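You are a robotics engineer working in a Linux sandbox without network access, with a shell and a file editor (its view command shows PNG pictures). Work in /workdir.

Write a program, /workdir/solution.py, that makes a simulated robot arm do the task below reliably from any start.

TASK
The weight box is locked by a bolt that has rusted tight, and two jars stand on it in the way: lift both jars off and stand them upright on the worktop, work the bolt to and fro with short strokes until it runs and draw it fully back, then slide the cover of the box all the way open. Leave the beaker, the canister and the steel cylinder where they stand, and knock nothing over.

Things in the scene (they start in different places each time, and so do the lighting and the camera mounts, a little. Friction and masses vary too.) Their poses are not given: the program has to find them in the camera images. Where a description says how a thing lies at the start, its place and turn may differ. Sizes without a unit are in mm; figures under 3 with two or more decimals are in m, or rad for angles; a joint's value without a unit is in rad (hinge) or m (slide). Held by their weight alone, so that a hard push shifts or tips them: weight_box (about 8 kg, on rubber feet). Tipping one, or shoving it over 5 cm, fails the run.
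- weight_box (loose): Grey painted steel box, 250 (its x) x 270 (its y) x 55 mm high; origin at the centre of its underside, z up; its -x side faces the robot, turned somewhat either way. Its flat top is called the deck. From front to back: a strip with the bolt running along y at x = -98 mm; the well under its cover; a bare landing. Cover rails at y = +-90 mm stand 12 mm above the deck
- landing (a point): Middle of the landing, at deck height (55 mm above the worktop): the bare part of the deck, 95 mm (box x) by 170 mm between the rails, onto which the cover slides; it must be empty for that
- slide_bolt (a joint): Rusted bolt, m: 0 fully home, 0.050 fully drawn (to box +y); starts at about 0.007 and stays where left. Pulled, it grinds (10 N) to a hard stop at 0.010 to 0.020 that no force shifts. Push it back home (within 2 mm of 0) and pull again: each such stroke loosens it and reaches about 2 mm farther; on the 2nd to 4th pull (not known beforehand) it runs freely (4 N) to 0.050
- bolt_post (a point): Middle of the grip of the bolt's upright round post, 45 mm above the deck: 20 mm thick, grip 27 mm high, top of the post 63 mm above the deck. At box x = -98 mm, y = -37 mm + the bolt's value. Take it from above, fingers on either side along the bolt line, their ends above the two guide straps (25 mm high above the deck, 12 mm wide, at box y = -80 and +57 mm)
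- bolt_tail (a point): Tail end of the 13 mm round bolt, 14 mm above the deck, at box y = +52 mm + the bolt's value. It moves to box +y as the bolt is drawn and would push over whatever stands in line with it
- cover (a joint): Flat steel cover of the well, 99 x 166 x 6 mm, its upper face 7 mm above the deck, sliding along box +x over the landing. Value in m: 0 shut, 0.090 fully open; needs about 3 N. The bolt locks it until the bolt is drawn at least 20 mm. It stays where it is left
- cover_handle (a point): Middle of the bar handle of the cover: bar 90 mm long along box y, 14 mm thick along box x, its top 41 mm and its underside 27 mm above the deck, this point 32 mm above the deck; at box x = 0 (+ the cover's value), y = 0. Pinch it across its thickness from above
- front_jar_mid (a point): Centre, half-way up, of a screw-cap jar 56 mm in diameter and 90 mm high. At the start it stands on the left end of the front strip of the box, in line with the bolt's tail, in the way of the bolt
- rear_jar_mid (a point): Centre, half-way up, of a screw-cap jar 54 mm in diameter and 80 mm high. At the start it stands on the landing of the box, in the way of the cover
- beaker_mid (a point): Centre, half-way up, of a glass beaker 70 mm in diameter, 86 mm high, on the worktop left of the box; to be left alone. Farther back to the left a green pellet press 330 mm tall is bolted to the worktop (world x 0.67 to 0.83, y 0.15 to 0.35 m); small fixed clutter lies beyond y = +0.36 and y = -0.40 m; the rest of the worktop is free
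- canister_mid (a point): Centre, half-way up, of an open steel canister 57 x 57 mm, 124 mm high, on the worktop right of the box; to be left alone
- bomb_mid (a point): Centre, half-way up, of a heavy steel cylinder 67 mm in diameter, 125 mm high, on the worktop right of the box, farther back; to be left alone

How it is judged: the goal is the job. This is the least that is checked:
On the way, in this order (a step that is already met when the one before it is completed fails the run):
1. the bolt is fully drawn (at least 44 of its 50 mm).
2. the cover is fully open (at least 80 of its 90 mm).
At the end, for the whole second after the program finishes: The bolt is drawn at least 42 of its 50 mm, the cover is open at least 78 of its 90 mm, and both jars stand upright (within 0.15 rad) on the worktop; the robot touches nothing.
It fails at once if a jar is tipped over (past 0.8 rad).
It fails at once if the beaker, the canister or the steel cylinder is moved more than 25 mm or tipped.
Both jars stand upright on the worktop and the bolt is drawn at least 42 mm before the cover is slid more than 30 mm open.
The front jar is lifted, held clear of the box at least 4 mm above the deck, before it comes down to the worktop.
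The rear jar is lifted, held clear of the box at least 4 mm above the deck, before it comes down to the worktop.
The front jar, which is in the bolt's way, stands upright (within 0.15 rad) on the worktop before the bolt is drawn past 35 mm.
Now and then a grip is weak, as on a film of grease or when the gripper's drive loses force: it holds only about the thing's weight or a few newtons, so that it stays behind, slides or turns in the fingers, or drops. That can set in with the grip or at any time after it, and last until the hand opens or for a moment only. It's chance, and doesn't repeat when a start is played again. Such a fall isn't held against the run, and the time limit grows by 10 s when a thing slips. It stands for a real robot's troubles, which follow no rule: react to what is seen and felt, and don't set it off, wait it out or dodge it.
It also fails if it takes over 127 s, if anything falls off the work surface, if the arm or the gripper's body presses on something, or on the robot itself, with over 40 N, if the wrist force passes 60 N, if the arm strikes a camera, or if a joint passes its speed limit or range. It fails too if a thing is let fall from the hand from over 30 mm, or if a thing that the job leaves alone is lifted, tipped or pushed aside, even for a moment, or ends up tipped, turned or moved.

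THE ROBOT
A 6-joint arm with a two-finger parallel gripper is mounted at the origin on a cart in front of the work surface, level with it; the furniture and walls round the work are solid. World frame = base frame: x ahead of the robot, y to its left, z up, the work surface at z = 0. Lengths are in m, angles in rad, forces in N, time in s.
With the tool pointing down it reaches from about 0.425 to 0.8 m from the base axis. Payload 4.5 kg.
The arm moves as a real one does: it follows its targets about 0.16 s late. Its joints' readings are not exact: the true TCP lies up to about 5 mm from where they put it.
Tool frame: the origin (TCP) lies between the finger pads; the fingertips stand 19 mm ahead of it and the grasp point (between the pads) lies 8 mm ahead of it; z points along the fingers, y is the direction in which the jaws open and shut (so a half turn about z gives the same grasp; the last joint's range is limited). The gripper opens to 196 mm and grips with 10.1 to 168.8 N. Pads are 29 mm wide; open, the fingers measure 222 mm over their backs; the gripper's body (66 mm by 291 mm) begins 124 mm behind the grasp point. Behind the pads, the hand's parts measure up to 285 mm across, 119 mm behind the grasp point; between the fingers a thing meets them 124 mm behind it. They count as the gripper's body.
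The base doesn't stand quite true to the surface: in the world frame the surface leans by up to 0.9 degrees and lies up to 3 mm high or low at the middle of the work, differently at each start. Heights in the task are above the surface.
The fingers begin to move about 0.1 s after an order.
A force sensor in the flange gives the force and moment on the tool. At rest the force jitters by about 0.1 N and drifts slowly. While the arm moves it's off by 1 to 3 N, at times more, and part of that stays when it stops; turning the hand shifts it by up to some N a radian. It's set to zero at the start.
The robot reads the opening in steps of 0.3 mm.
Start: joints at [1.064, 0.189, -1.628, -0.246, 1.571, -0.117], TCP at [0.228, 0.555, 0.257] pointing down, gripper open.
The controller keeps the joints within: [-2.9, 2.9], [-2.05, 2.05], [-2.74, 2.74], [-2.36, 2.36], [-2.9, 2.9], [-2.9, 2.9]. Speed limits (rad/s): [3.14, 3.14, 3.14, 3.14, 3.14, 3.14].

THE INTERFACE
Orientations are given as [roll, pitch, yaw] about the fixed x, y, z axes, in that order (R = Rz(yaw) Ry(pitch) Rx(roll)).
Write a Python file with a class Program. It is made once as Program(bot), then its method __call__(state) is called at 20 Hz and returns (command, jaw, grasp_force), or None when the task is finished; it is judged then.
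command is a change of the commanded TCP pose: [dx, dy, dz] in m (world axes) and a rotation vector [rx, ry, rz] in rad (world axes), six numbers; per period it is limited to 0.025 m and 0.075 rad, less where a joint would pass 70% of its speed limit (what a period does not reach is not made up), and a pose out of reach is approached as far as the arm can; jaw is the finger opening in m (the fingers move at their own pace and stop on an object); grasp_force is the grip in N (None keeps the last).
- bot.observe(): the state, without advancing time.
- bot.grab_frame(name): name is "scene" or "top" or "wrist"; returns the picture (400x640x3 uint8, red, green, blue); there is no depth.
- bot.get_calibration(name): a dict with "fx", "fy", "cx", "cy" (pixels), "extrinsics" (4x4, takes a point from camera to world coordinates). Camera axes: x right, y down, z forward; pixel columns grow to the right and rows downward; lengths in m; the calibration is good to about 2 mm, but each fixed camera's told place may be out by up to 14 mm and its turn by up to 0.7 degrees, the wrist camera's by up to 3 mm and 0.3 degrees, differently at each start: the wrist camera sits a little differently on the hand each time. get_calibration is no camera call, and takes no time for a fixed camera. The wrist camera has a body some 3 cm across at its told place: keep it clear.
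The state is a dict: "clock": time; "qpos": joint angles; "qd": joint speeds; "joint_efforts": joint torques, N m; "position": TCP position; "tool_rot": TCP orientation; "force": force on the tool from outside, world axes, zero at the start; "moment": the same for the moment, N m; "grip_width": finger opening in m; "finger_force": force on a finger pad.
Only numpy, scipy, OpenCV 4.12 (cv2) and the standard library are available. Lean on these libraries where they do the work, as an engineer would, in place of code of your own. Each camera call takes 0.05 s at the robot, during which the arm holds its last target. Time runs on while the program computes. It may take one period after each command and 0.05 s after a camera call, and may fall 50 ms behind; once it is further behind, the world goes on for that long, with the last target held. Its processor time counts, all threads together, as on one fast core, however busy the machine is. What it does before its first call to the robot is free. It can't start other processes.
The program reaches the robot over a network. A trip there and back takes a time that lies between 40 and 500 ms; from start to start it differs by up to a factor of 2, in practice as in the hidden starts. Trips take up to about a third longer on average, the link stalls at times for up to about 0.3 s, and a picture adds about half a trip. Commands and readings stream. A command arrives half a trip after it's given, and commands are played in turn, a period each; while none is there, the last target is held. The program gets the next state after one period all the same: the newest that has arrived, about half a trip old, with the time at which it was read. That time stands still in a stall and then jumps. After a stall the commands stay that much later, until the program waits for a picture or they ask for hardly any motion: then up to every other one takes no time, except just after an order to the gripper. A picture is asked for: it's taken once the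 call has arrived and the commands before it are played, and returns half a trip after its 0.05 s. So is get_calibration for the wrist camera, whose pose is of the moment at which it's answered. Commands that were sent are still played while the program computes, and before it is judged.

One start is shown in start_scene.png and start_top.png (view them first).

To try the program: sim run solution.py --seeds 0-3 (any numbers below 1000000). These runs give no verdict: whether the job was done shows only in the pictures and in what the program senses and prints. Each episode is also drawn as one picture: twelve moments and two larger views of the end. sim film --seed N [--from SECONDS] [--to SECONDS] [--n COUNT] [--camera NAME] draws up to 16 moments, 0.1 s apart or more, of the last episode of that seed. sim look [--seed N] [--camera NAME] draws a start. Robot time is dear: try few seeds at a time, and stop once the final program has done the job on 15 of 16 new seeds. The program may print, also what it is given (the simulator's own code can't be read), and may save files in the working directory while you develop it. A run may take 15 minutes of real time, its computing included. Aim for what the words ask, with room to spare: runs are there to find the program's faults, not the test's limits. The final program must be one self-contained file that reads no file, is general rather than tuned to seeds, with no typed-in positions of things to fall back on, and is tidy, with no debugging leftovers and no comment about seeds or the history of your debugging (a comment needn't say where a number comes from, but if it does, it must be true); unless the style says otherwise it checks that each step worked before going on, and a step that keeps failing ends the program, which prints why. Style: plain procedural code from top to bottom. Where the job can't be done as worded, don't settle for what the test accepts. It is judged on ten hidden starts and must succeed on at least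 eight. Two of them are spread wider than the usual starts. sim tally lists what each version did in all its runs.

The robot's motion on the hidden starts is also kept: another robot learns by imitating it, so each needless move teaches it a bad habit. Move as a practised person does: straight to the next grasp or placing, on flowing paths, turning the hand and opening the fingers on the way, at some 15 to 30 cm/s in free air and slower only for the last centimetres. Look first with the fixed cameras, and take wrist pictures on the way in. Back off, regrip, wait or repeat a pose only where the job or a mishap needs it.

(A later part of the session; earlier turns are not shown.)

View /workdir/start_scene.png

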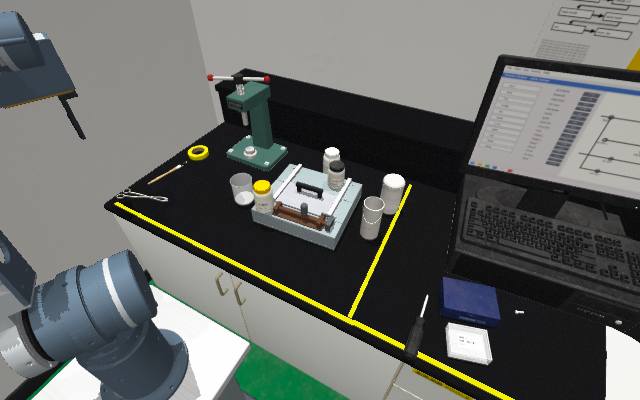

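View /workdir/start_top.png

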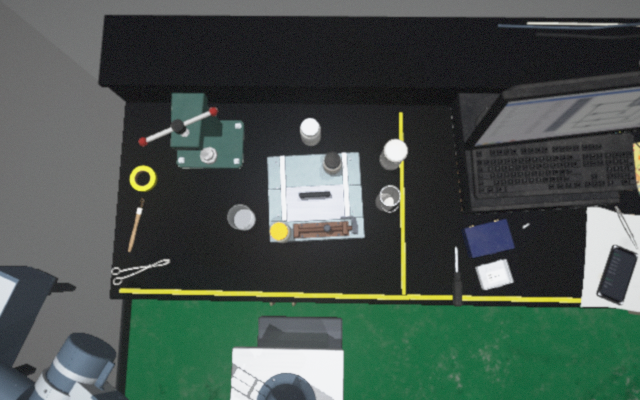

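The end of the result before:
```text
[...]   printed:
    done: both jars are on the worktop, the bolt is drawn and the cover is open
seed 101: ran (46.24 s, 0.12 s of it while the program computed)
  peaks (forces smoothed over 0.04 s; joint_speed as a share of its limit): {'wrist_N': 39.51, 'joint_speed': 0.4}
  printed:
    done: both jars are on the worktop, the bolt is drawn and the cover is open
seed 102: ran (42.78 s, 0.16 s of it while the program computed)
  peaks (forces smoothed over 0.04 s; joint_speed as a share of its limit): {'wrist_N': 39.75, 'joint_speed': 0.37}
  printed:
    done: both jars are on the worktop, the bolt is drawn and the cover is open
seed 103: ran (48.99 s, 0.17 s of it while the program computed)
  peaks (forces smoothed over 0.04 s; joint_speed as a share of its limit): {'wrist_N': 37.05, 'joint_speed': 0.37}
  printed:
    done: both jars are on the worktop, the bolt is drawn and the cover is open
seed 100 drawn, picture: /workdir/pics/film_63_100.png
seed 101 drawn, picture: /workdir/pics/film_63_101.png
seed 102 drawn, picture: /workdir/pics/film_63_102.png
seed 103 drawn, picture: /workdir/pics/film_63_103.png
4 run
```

```bash
cd /workdir && cat > ends.py <<'E'
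import sys,cv2,numpy as np
r=[]
for f in sys.argv[1:]:
    i=cv2.imread(f);r.append(np.hstack([cv2.resize(i[450:675,900:],(600,450)),i[675:]]))
cv2.imwrite('a.png',np.vstack(r))
E
python3 ends.py pics/film_63_10[0-3].png
```

View /workdir/a.png

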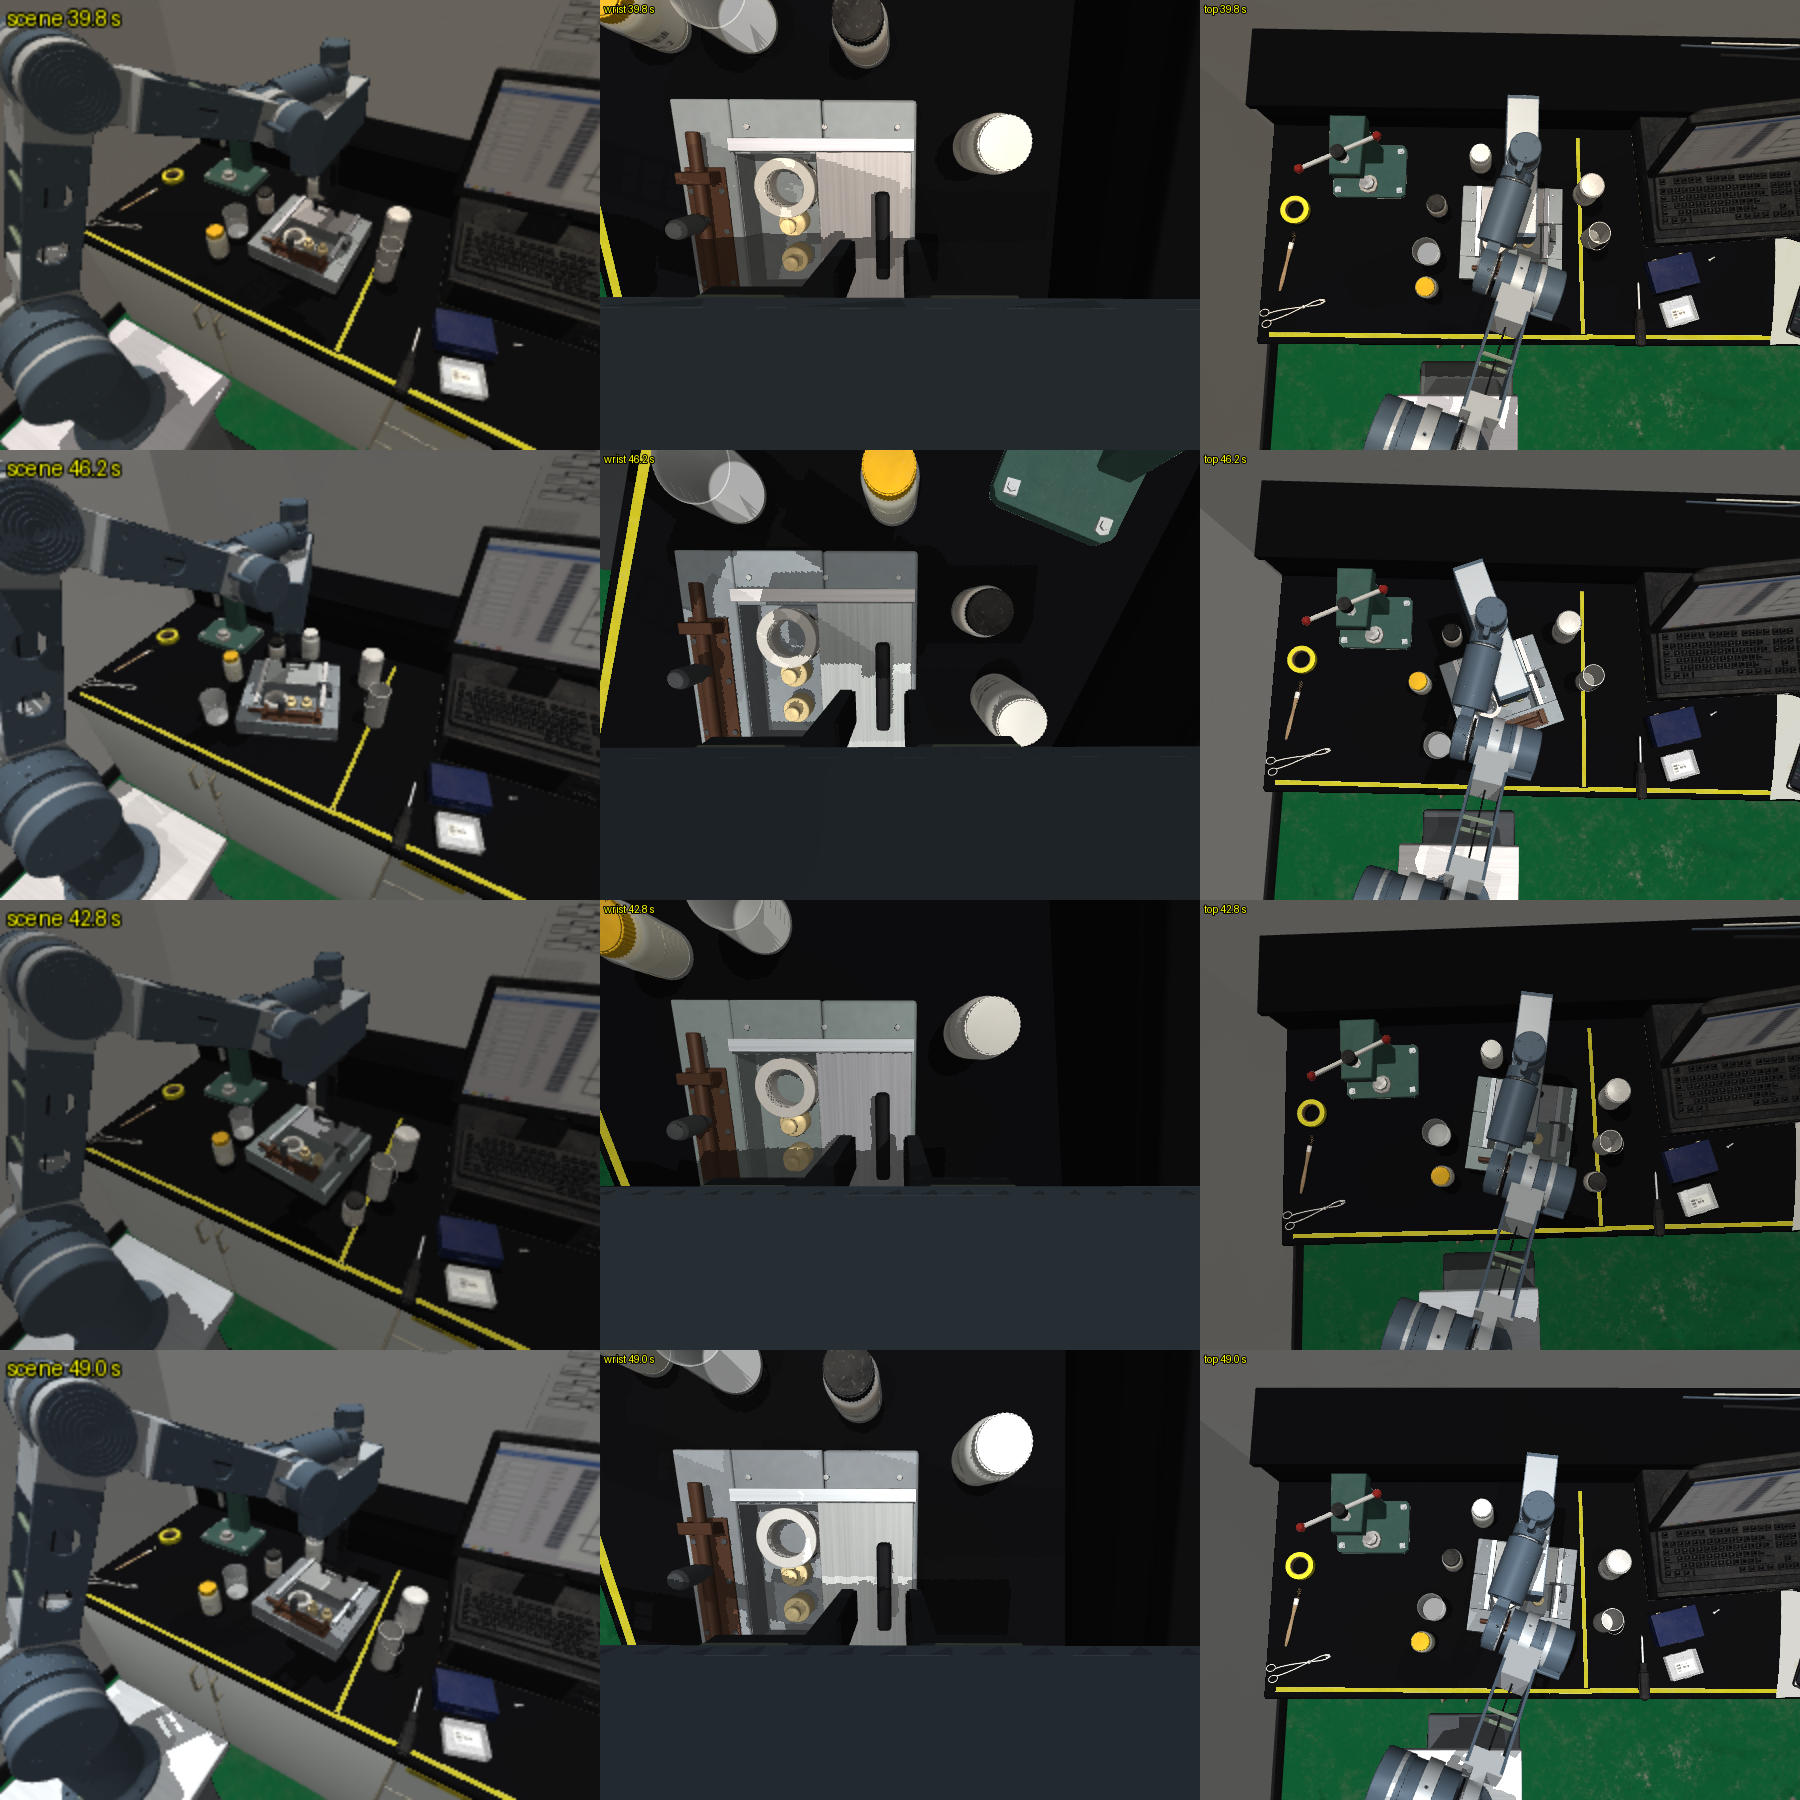

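```bash
cd /workdir && sim run solution.py --seeds 104-107 | tee o.txt; python3 ends.py $(grep -o '/workdir/pics/film.*png' o.txt)
```

View /workdir/a.png

```text
seed 104: ran (41.48 s, 0.23 s of it while the program computed)
  peaks (forces smoothed over 0.04 s; joint_speed as a share of its limit): {'wrist_N': 41.57, 'joint_speed': 0.37}
  printed:
    done: both jars are on the worktop, the bolt is drawn and the cover is open
seed 105: ran (49.86 s, 0.09 s of it while the program computed)
  peaks (forces smoothed over 0.04 s; joint_speed as a share of its limit): {'wrist_N': 35.63, 'joint_speed': 0.49}
  printed:
    done: both jars are on the worktop, the bolt is drawn and the cover is open
seed 106: ran (48.82 s, 0.16 s of it while the program computed)
  peaks (forces smoothed over 0.04 s; joint_speed as a share of its limit): {'wrist_N': 40.51, 'joint_speed': 0.37}
  printed:
    done: both jars are on the worktop, the bolt is drawn and the cover is open
seed 107: ran (41.28 s, 0.13 s of it while the program computed)
  peaks (forces smoothed over 0.04 s; joint_speed as a share of its limit): {'wrist_N': 36.93, 'joint_speed': 0.38}
  printed:
    done: both jars are on the worktop, the bolt is drawn and the cover is open
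seed 104 drawn, picture: /workdir/pics/film_67_104.png
seed 105 drawn, picture: /workdir/pics/film_67_105.png
seed 106 drawn, picture: /workdir/pics/film_67_106.png
seed 107 drawn, picture: /workdir/pics/film_67_107.png
4 run
```

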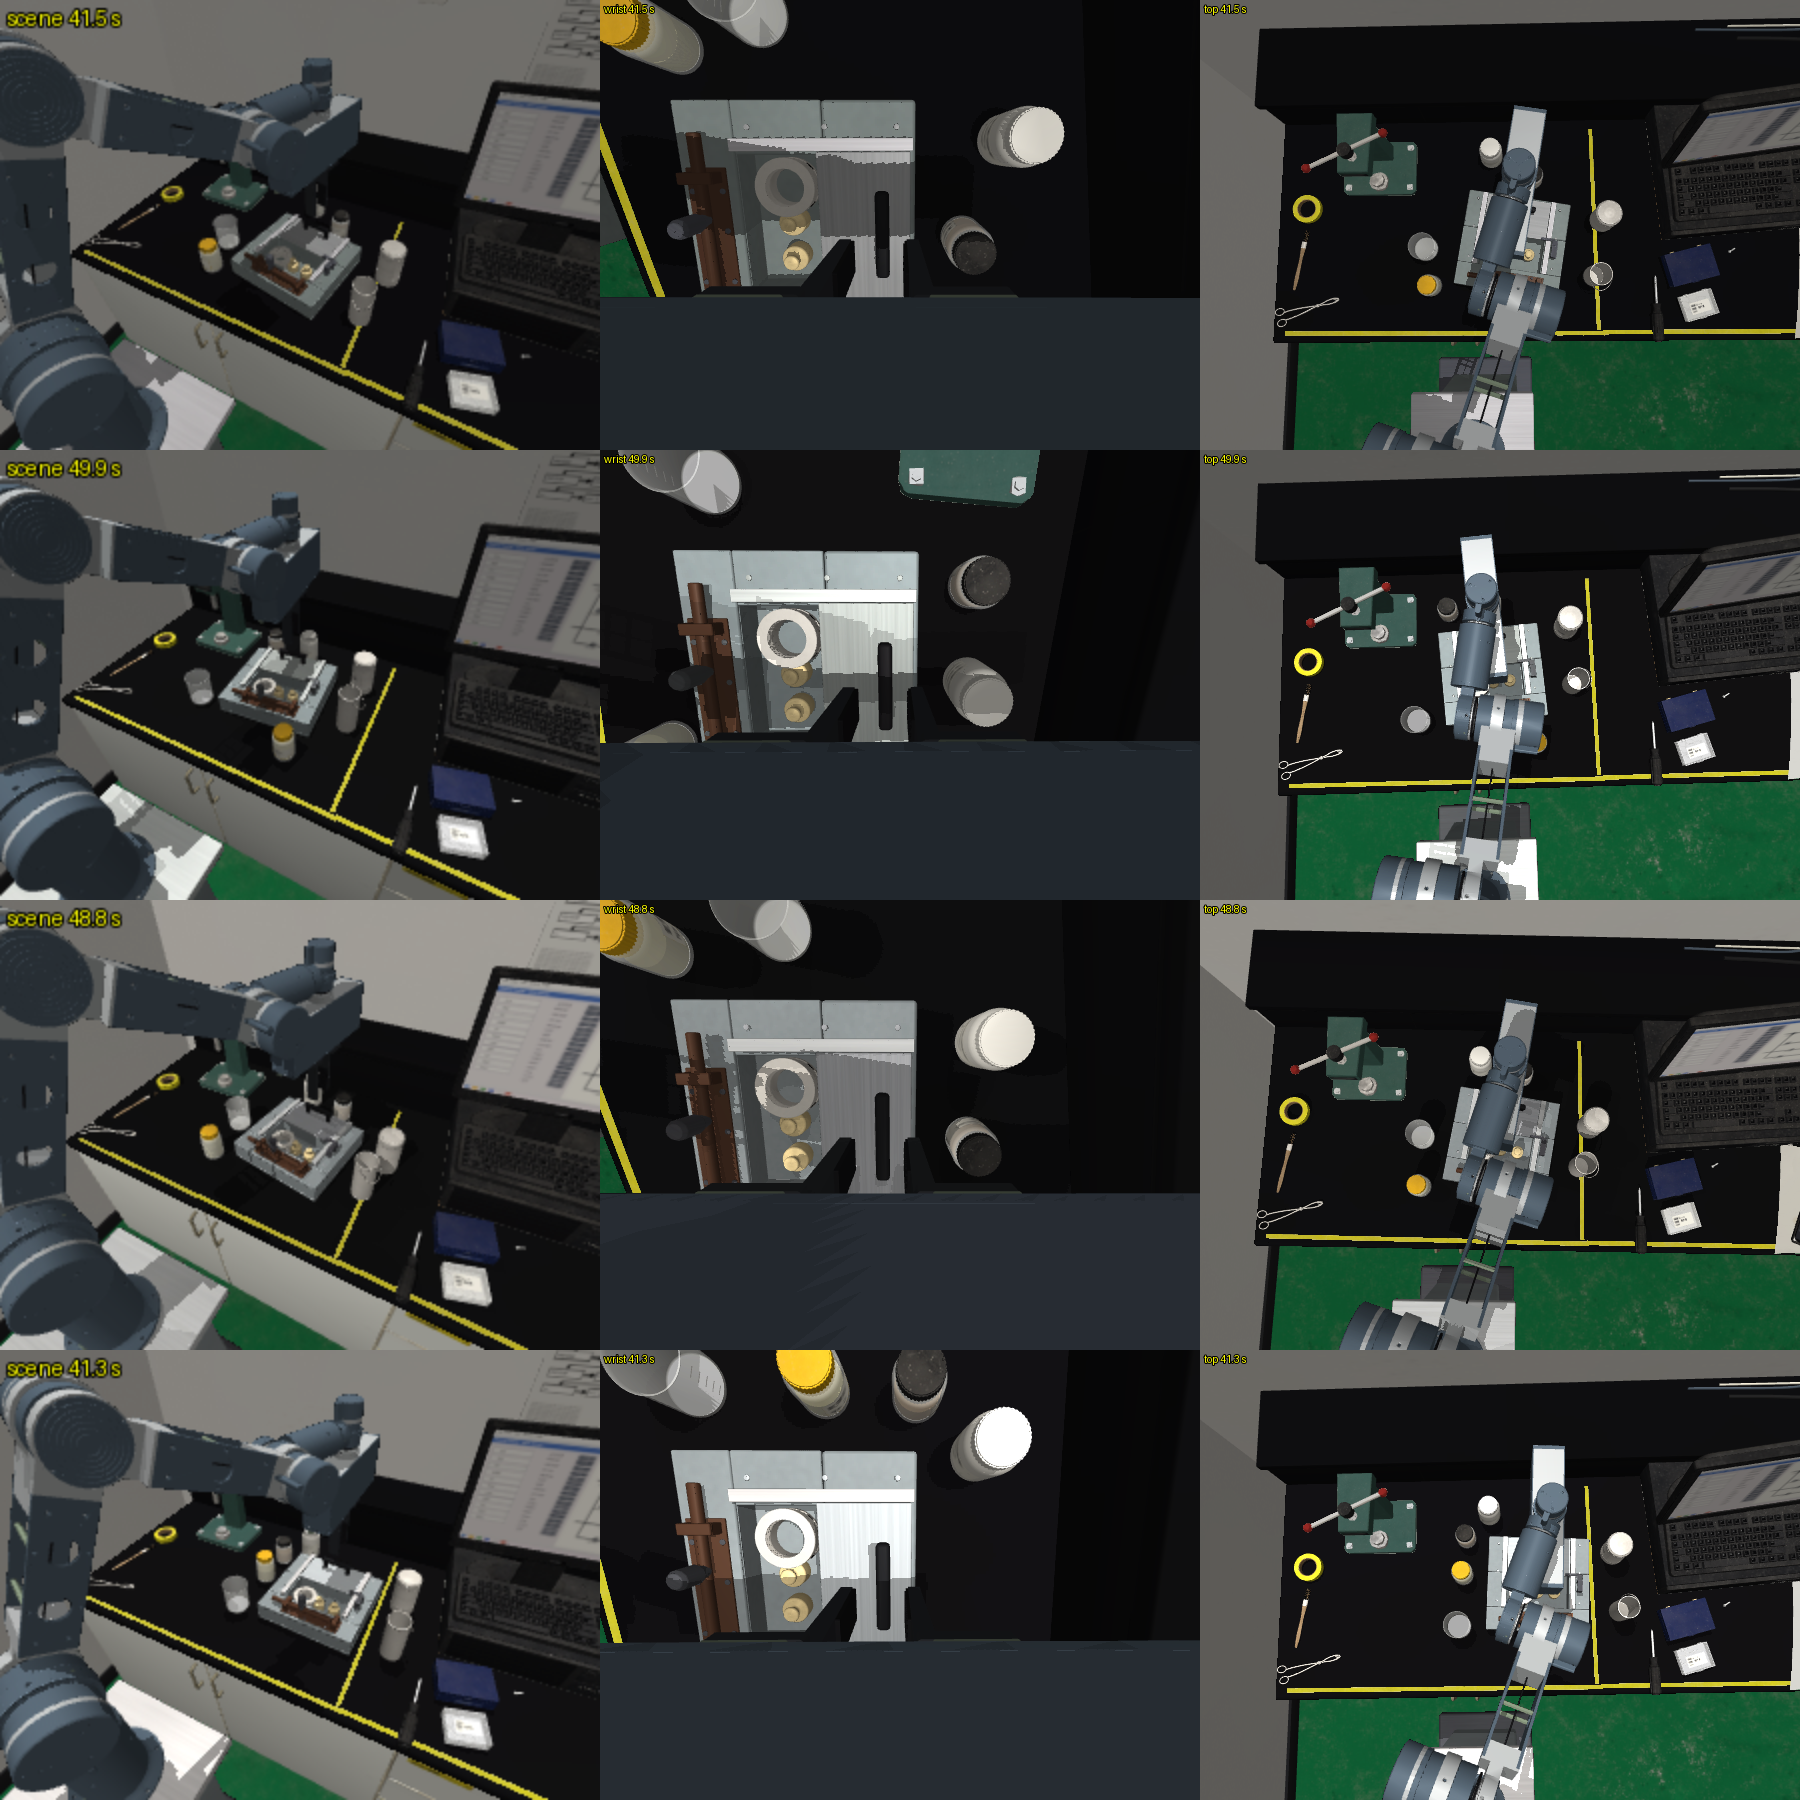

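```bash
cd /workdir && sim run solution.py --seeds 108-111 | tee o.txt; python3 ends.py $(grep -o '/workdir/pics/film.*png' o.txt)
```

View /workdir/a.png

```text
seed 108: ran (36.94 s, 0.08 s of it while the program computed)
  peaks (forces smoothed over 0.04 s; joint_speed as a share of its limit): {'wrist_N': 45.42, 'joint_speed': 0.38}
  printed:
    done: both jars are on the worktop, the bolt is drawn and the cover is open
seed 109: ran (45.03 s, 0.16 s of it while the program computed)
  peaks (forces smoothed over 0.04 s; joint_speed as a share of its limit): {'wrist_N': 41.55, 'joint_speed': 0.38}
  printed:
    done: both jars are on the worktop, the bolt is drawn and the cover is open
seed 110: ran (40.9 s, 0.08 s of it while the program computed)
  peaks (forces smoothed over 0.04 s; joint_speed as a share of its limit): {'wrist_N': 38.57, 'joint_speed': 0.36}
  printed:
    done: both jars are on the worktop, the bolt is drawn and the cover is open
seed 111: ran (37.7 s, 0.08 s of it while the program computed)
  peaks (forces smoothed over 0.04 s; joint_speed as a share of its limit): {'wrist_N': 37.55, 'joint_speed': 0.37}
  printed:
    done: both jars are on the worktop, the bolt is drawn and the cover is open
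seed 108 drawn, picture: /workdir/pics/film_71_108.png
seed 109 drawn, picture: /workdir/pics/film_71_109.png
seed 110 drawn, picture: /workdir/pics/film_71_110.png
seed 111 drawn, picture: /workdir/pics/film_71_111.png
4 run
```

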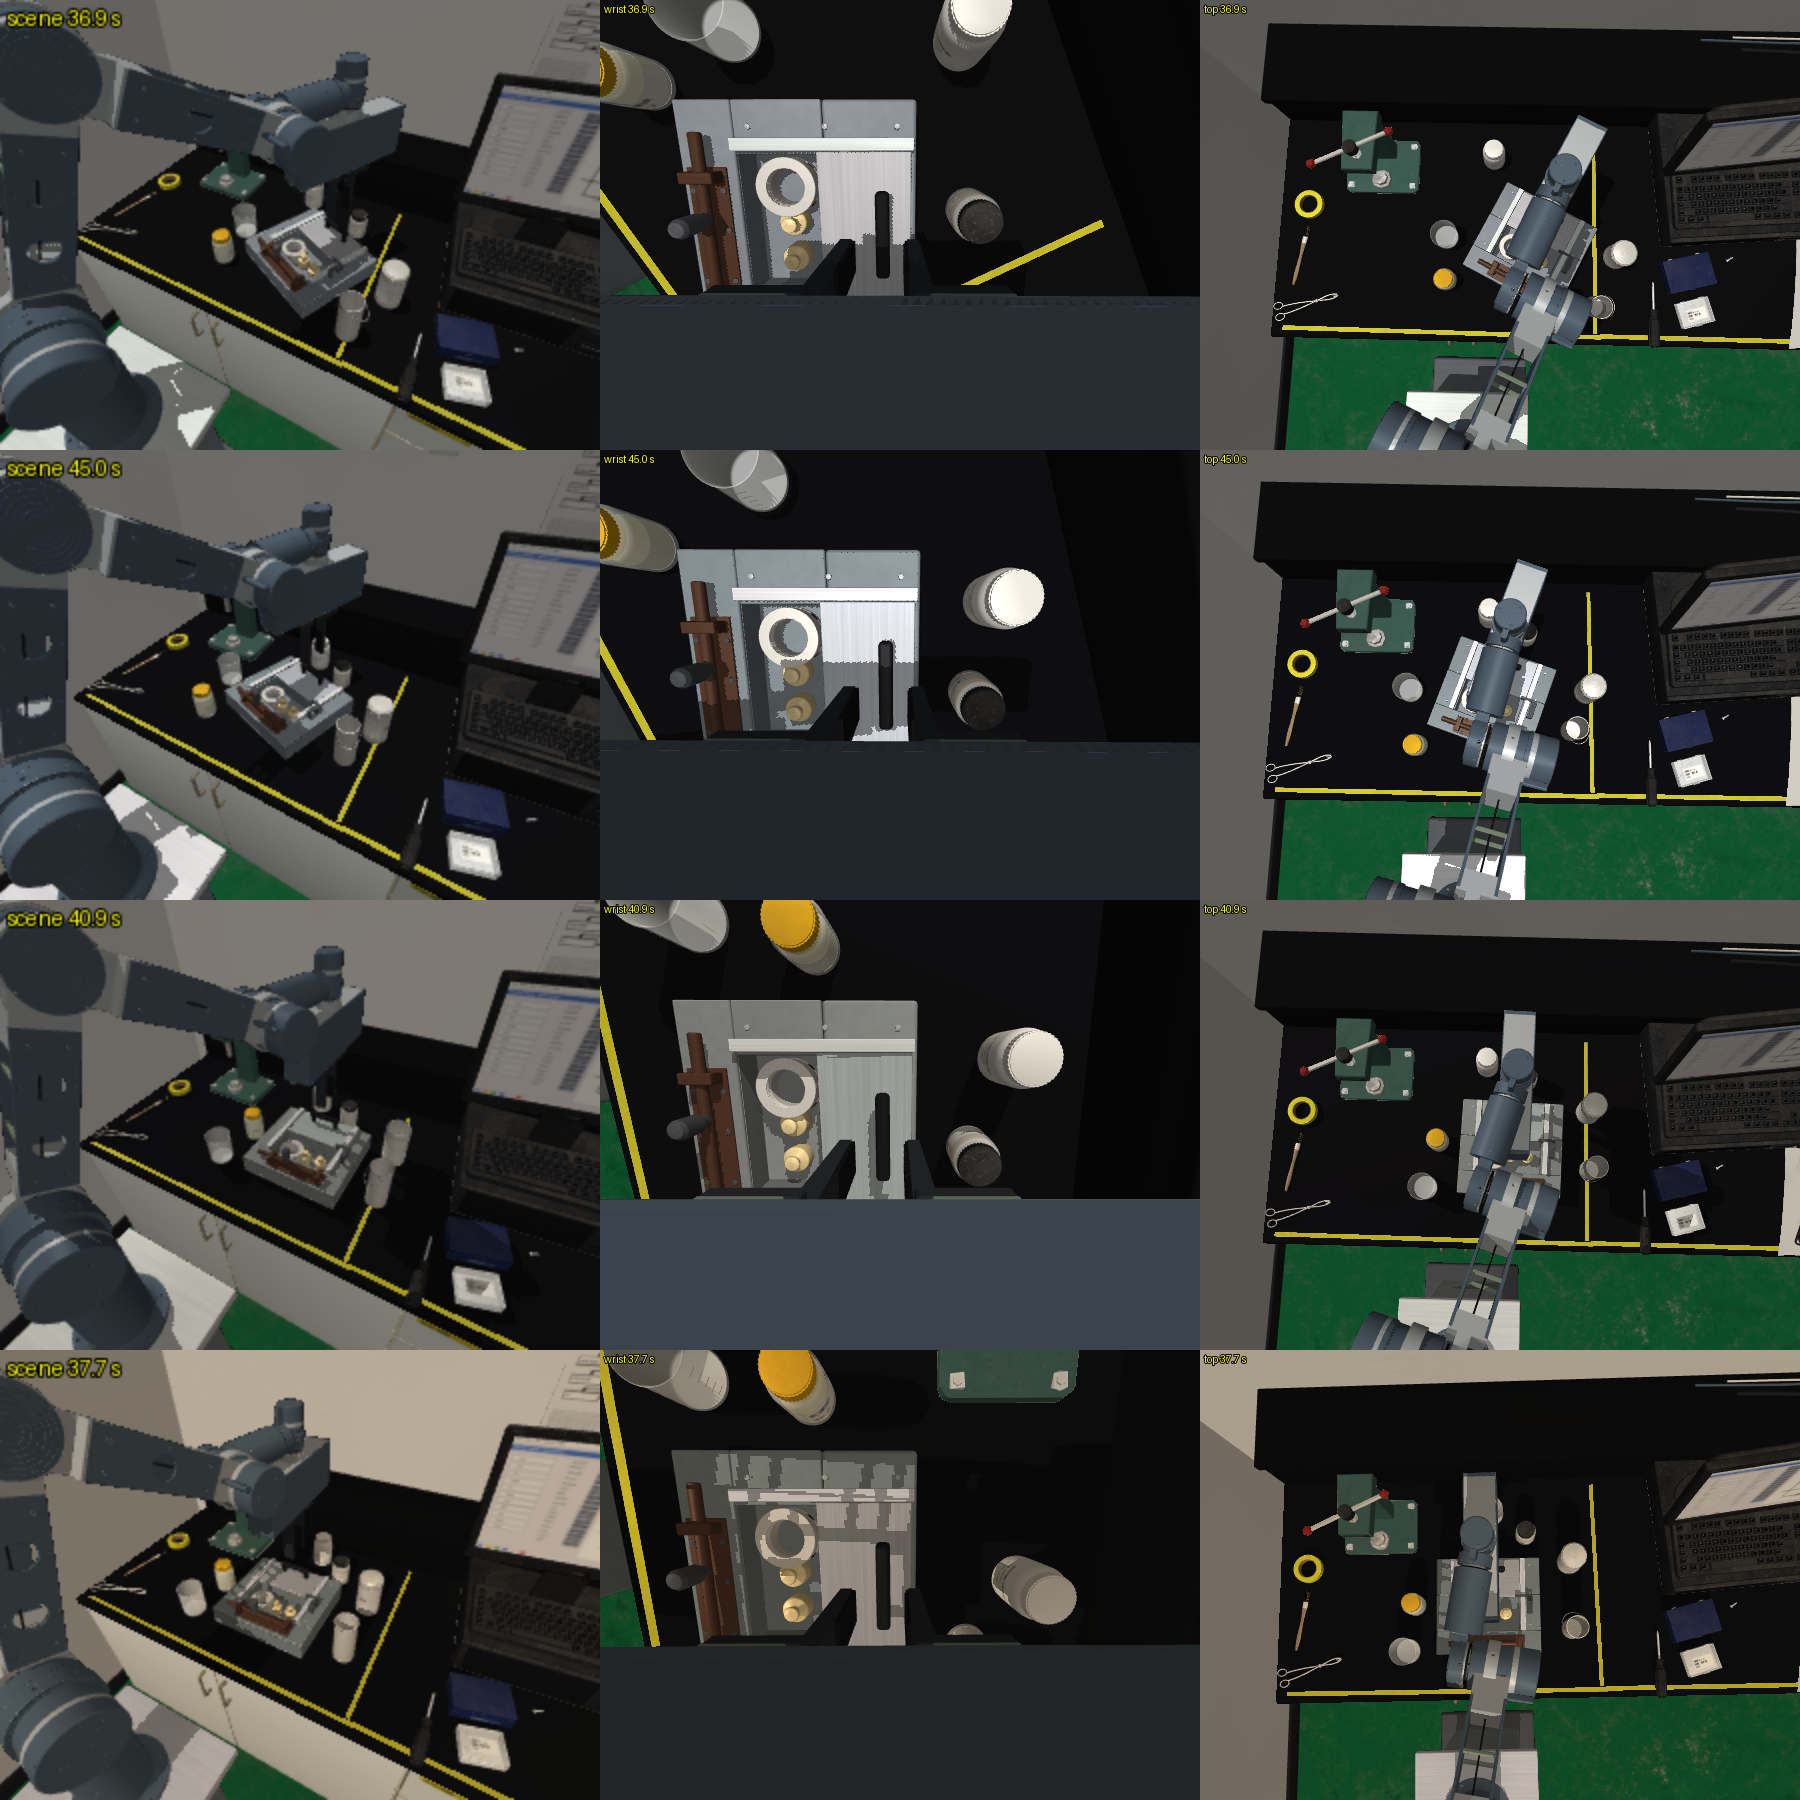

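```bash
cd /workdir && sim run solution.py --seeds 112-115 | tee o.txt; python3 ends.py $(grep -o '/workdir/pics/film.*png' o.txt); sim tally | tail -8
```

View /workdir/a.png

```text
seed 112: ran (46.29 s, 0.08 s of it while the program computed)
  peaks (forces smoothed over 0.04 s; joint_speed as a share of its limit): {'wrist_N': 39.86, 'joint_speed': 0.38}
  printed:
    done: both jars are on the worktop, the bolt is drawn and the cover is open
seed 113: ran (47.29 s, 0.13 s of it while the program computed)
  peaks (forces smoothed over 0.04 s; joint_speed as a share of its limit): {'wrist_N': 36.62, 'joint_speed': 0.36}
  printed:
    done: both jars are on the worktop, the bolt is drawn and the cover is open
seed 114: ran (55.48 s, 0.14 s of it while the program computed)
  peaks (forces smoothed over 0.04 s; joint_speed as a share of its limit): {'wrist_N': 36.95, 'joint_speed': 0.36}
  printed:
    done: both jars are on the worktop, the bolt is drawn and the cover is open
seed 115: ran (51.61 s, 0.09 s of it while the program computed)
  peaks (forces smoothed over 0.04 s; joint_speed as a share of its limit): {'wrist_N': 38.4, 'joint_speed': 0.37}
  printed:
    done: both jars are on the worktop, the bolt is drawn and the cover is open
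seed 112 drawn, picture: /workdir/pics/film_75_112.png
seed 113 drawn, picture: /workdir/pics/film_75_113.png
seed 114 drawn, picture: /workdir/pics/film_75_114.png
seed 115 drawn, picture: /workdir/pics/film_75_115.png
4 run
version 13, dbg.py: 4 runs, on seeds 1,6-8; peak wrist force 54 N, highest fall 0 mm, largest shift of a thing to be left alone 0 mm
version 14, dbg.py: 4 runs, on seeds 0-1,3,7; peak wrist force 50 N, highest fall 0 mm, largest shift of a thing to be left alone 0 mm
version 15, dbg.py: 4 runs, on seeds 0-1,7,9; peak wrist force 52 N, highest fall 0 mm, largest shift of a thing to be left alone 0 mm
version 16, dbg.py: 2 runs, on seeds 10-11; peak wrist force 22 N, highest fall 14 mm, largest shift of a thing to be left alone 0 mm
version 17, dbg.py: 2 runs, on seeds 10-11; peak wrist force 52 N, highest fall 14 mm, largest shift of a thing to be left alone 0 mm
version 18, dbg.py: 4 runs, on seeds 11-14; peak wrist force 53 N, highest fall 0 mm, largest shift of a thing to be left alone 0 mm
version 19, dbg.py: 1 runs, on seeds 11; peak wrist force 44 N, highest fall 7 mm, largest shift of a thing to be left alone 0 mm
version 20, solution.py as it stands: 16 runs, on seeds 100-115; peak wrist force 45 N, highest fall 0 mm, largest shift of a thing to be left alone 0 mm
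```

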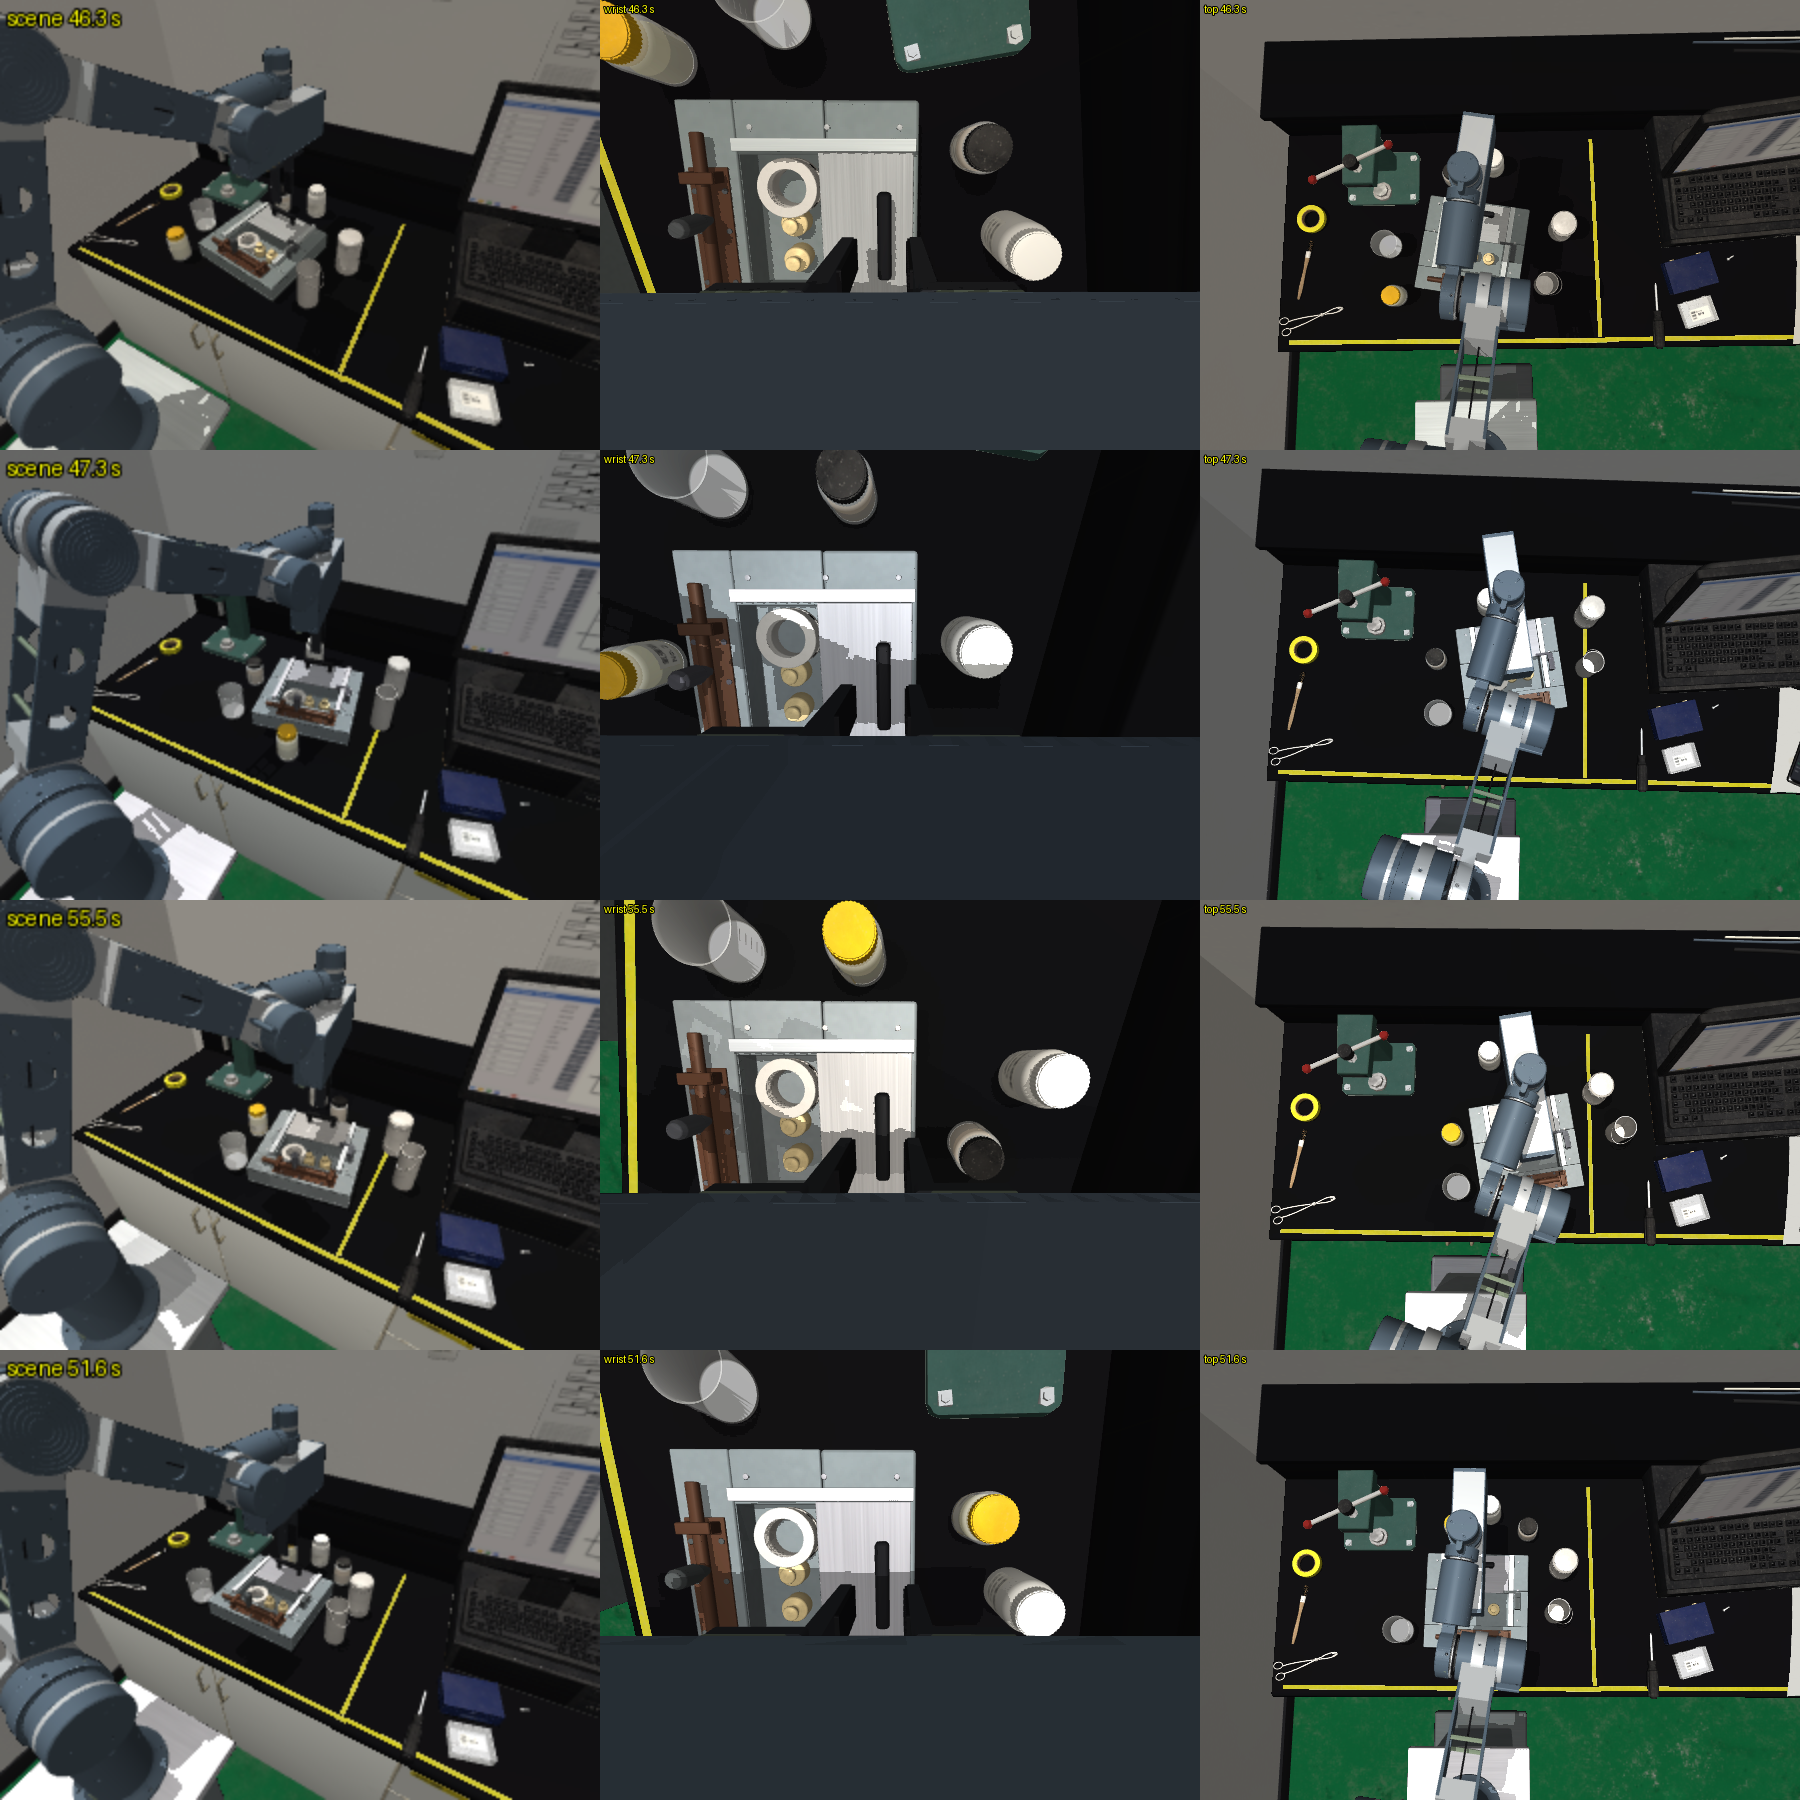

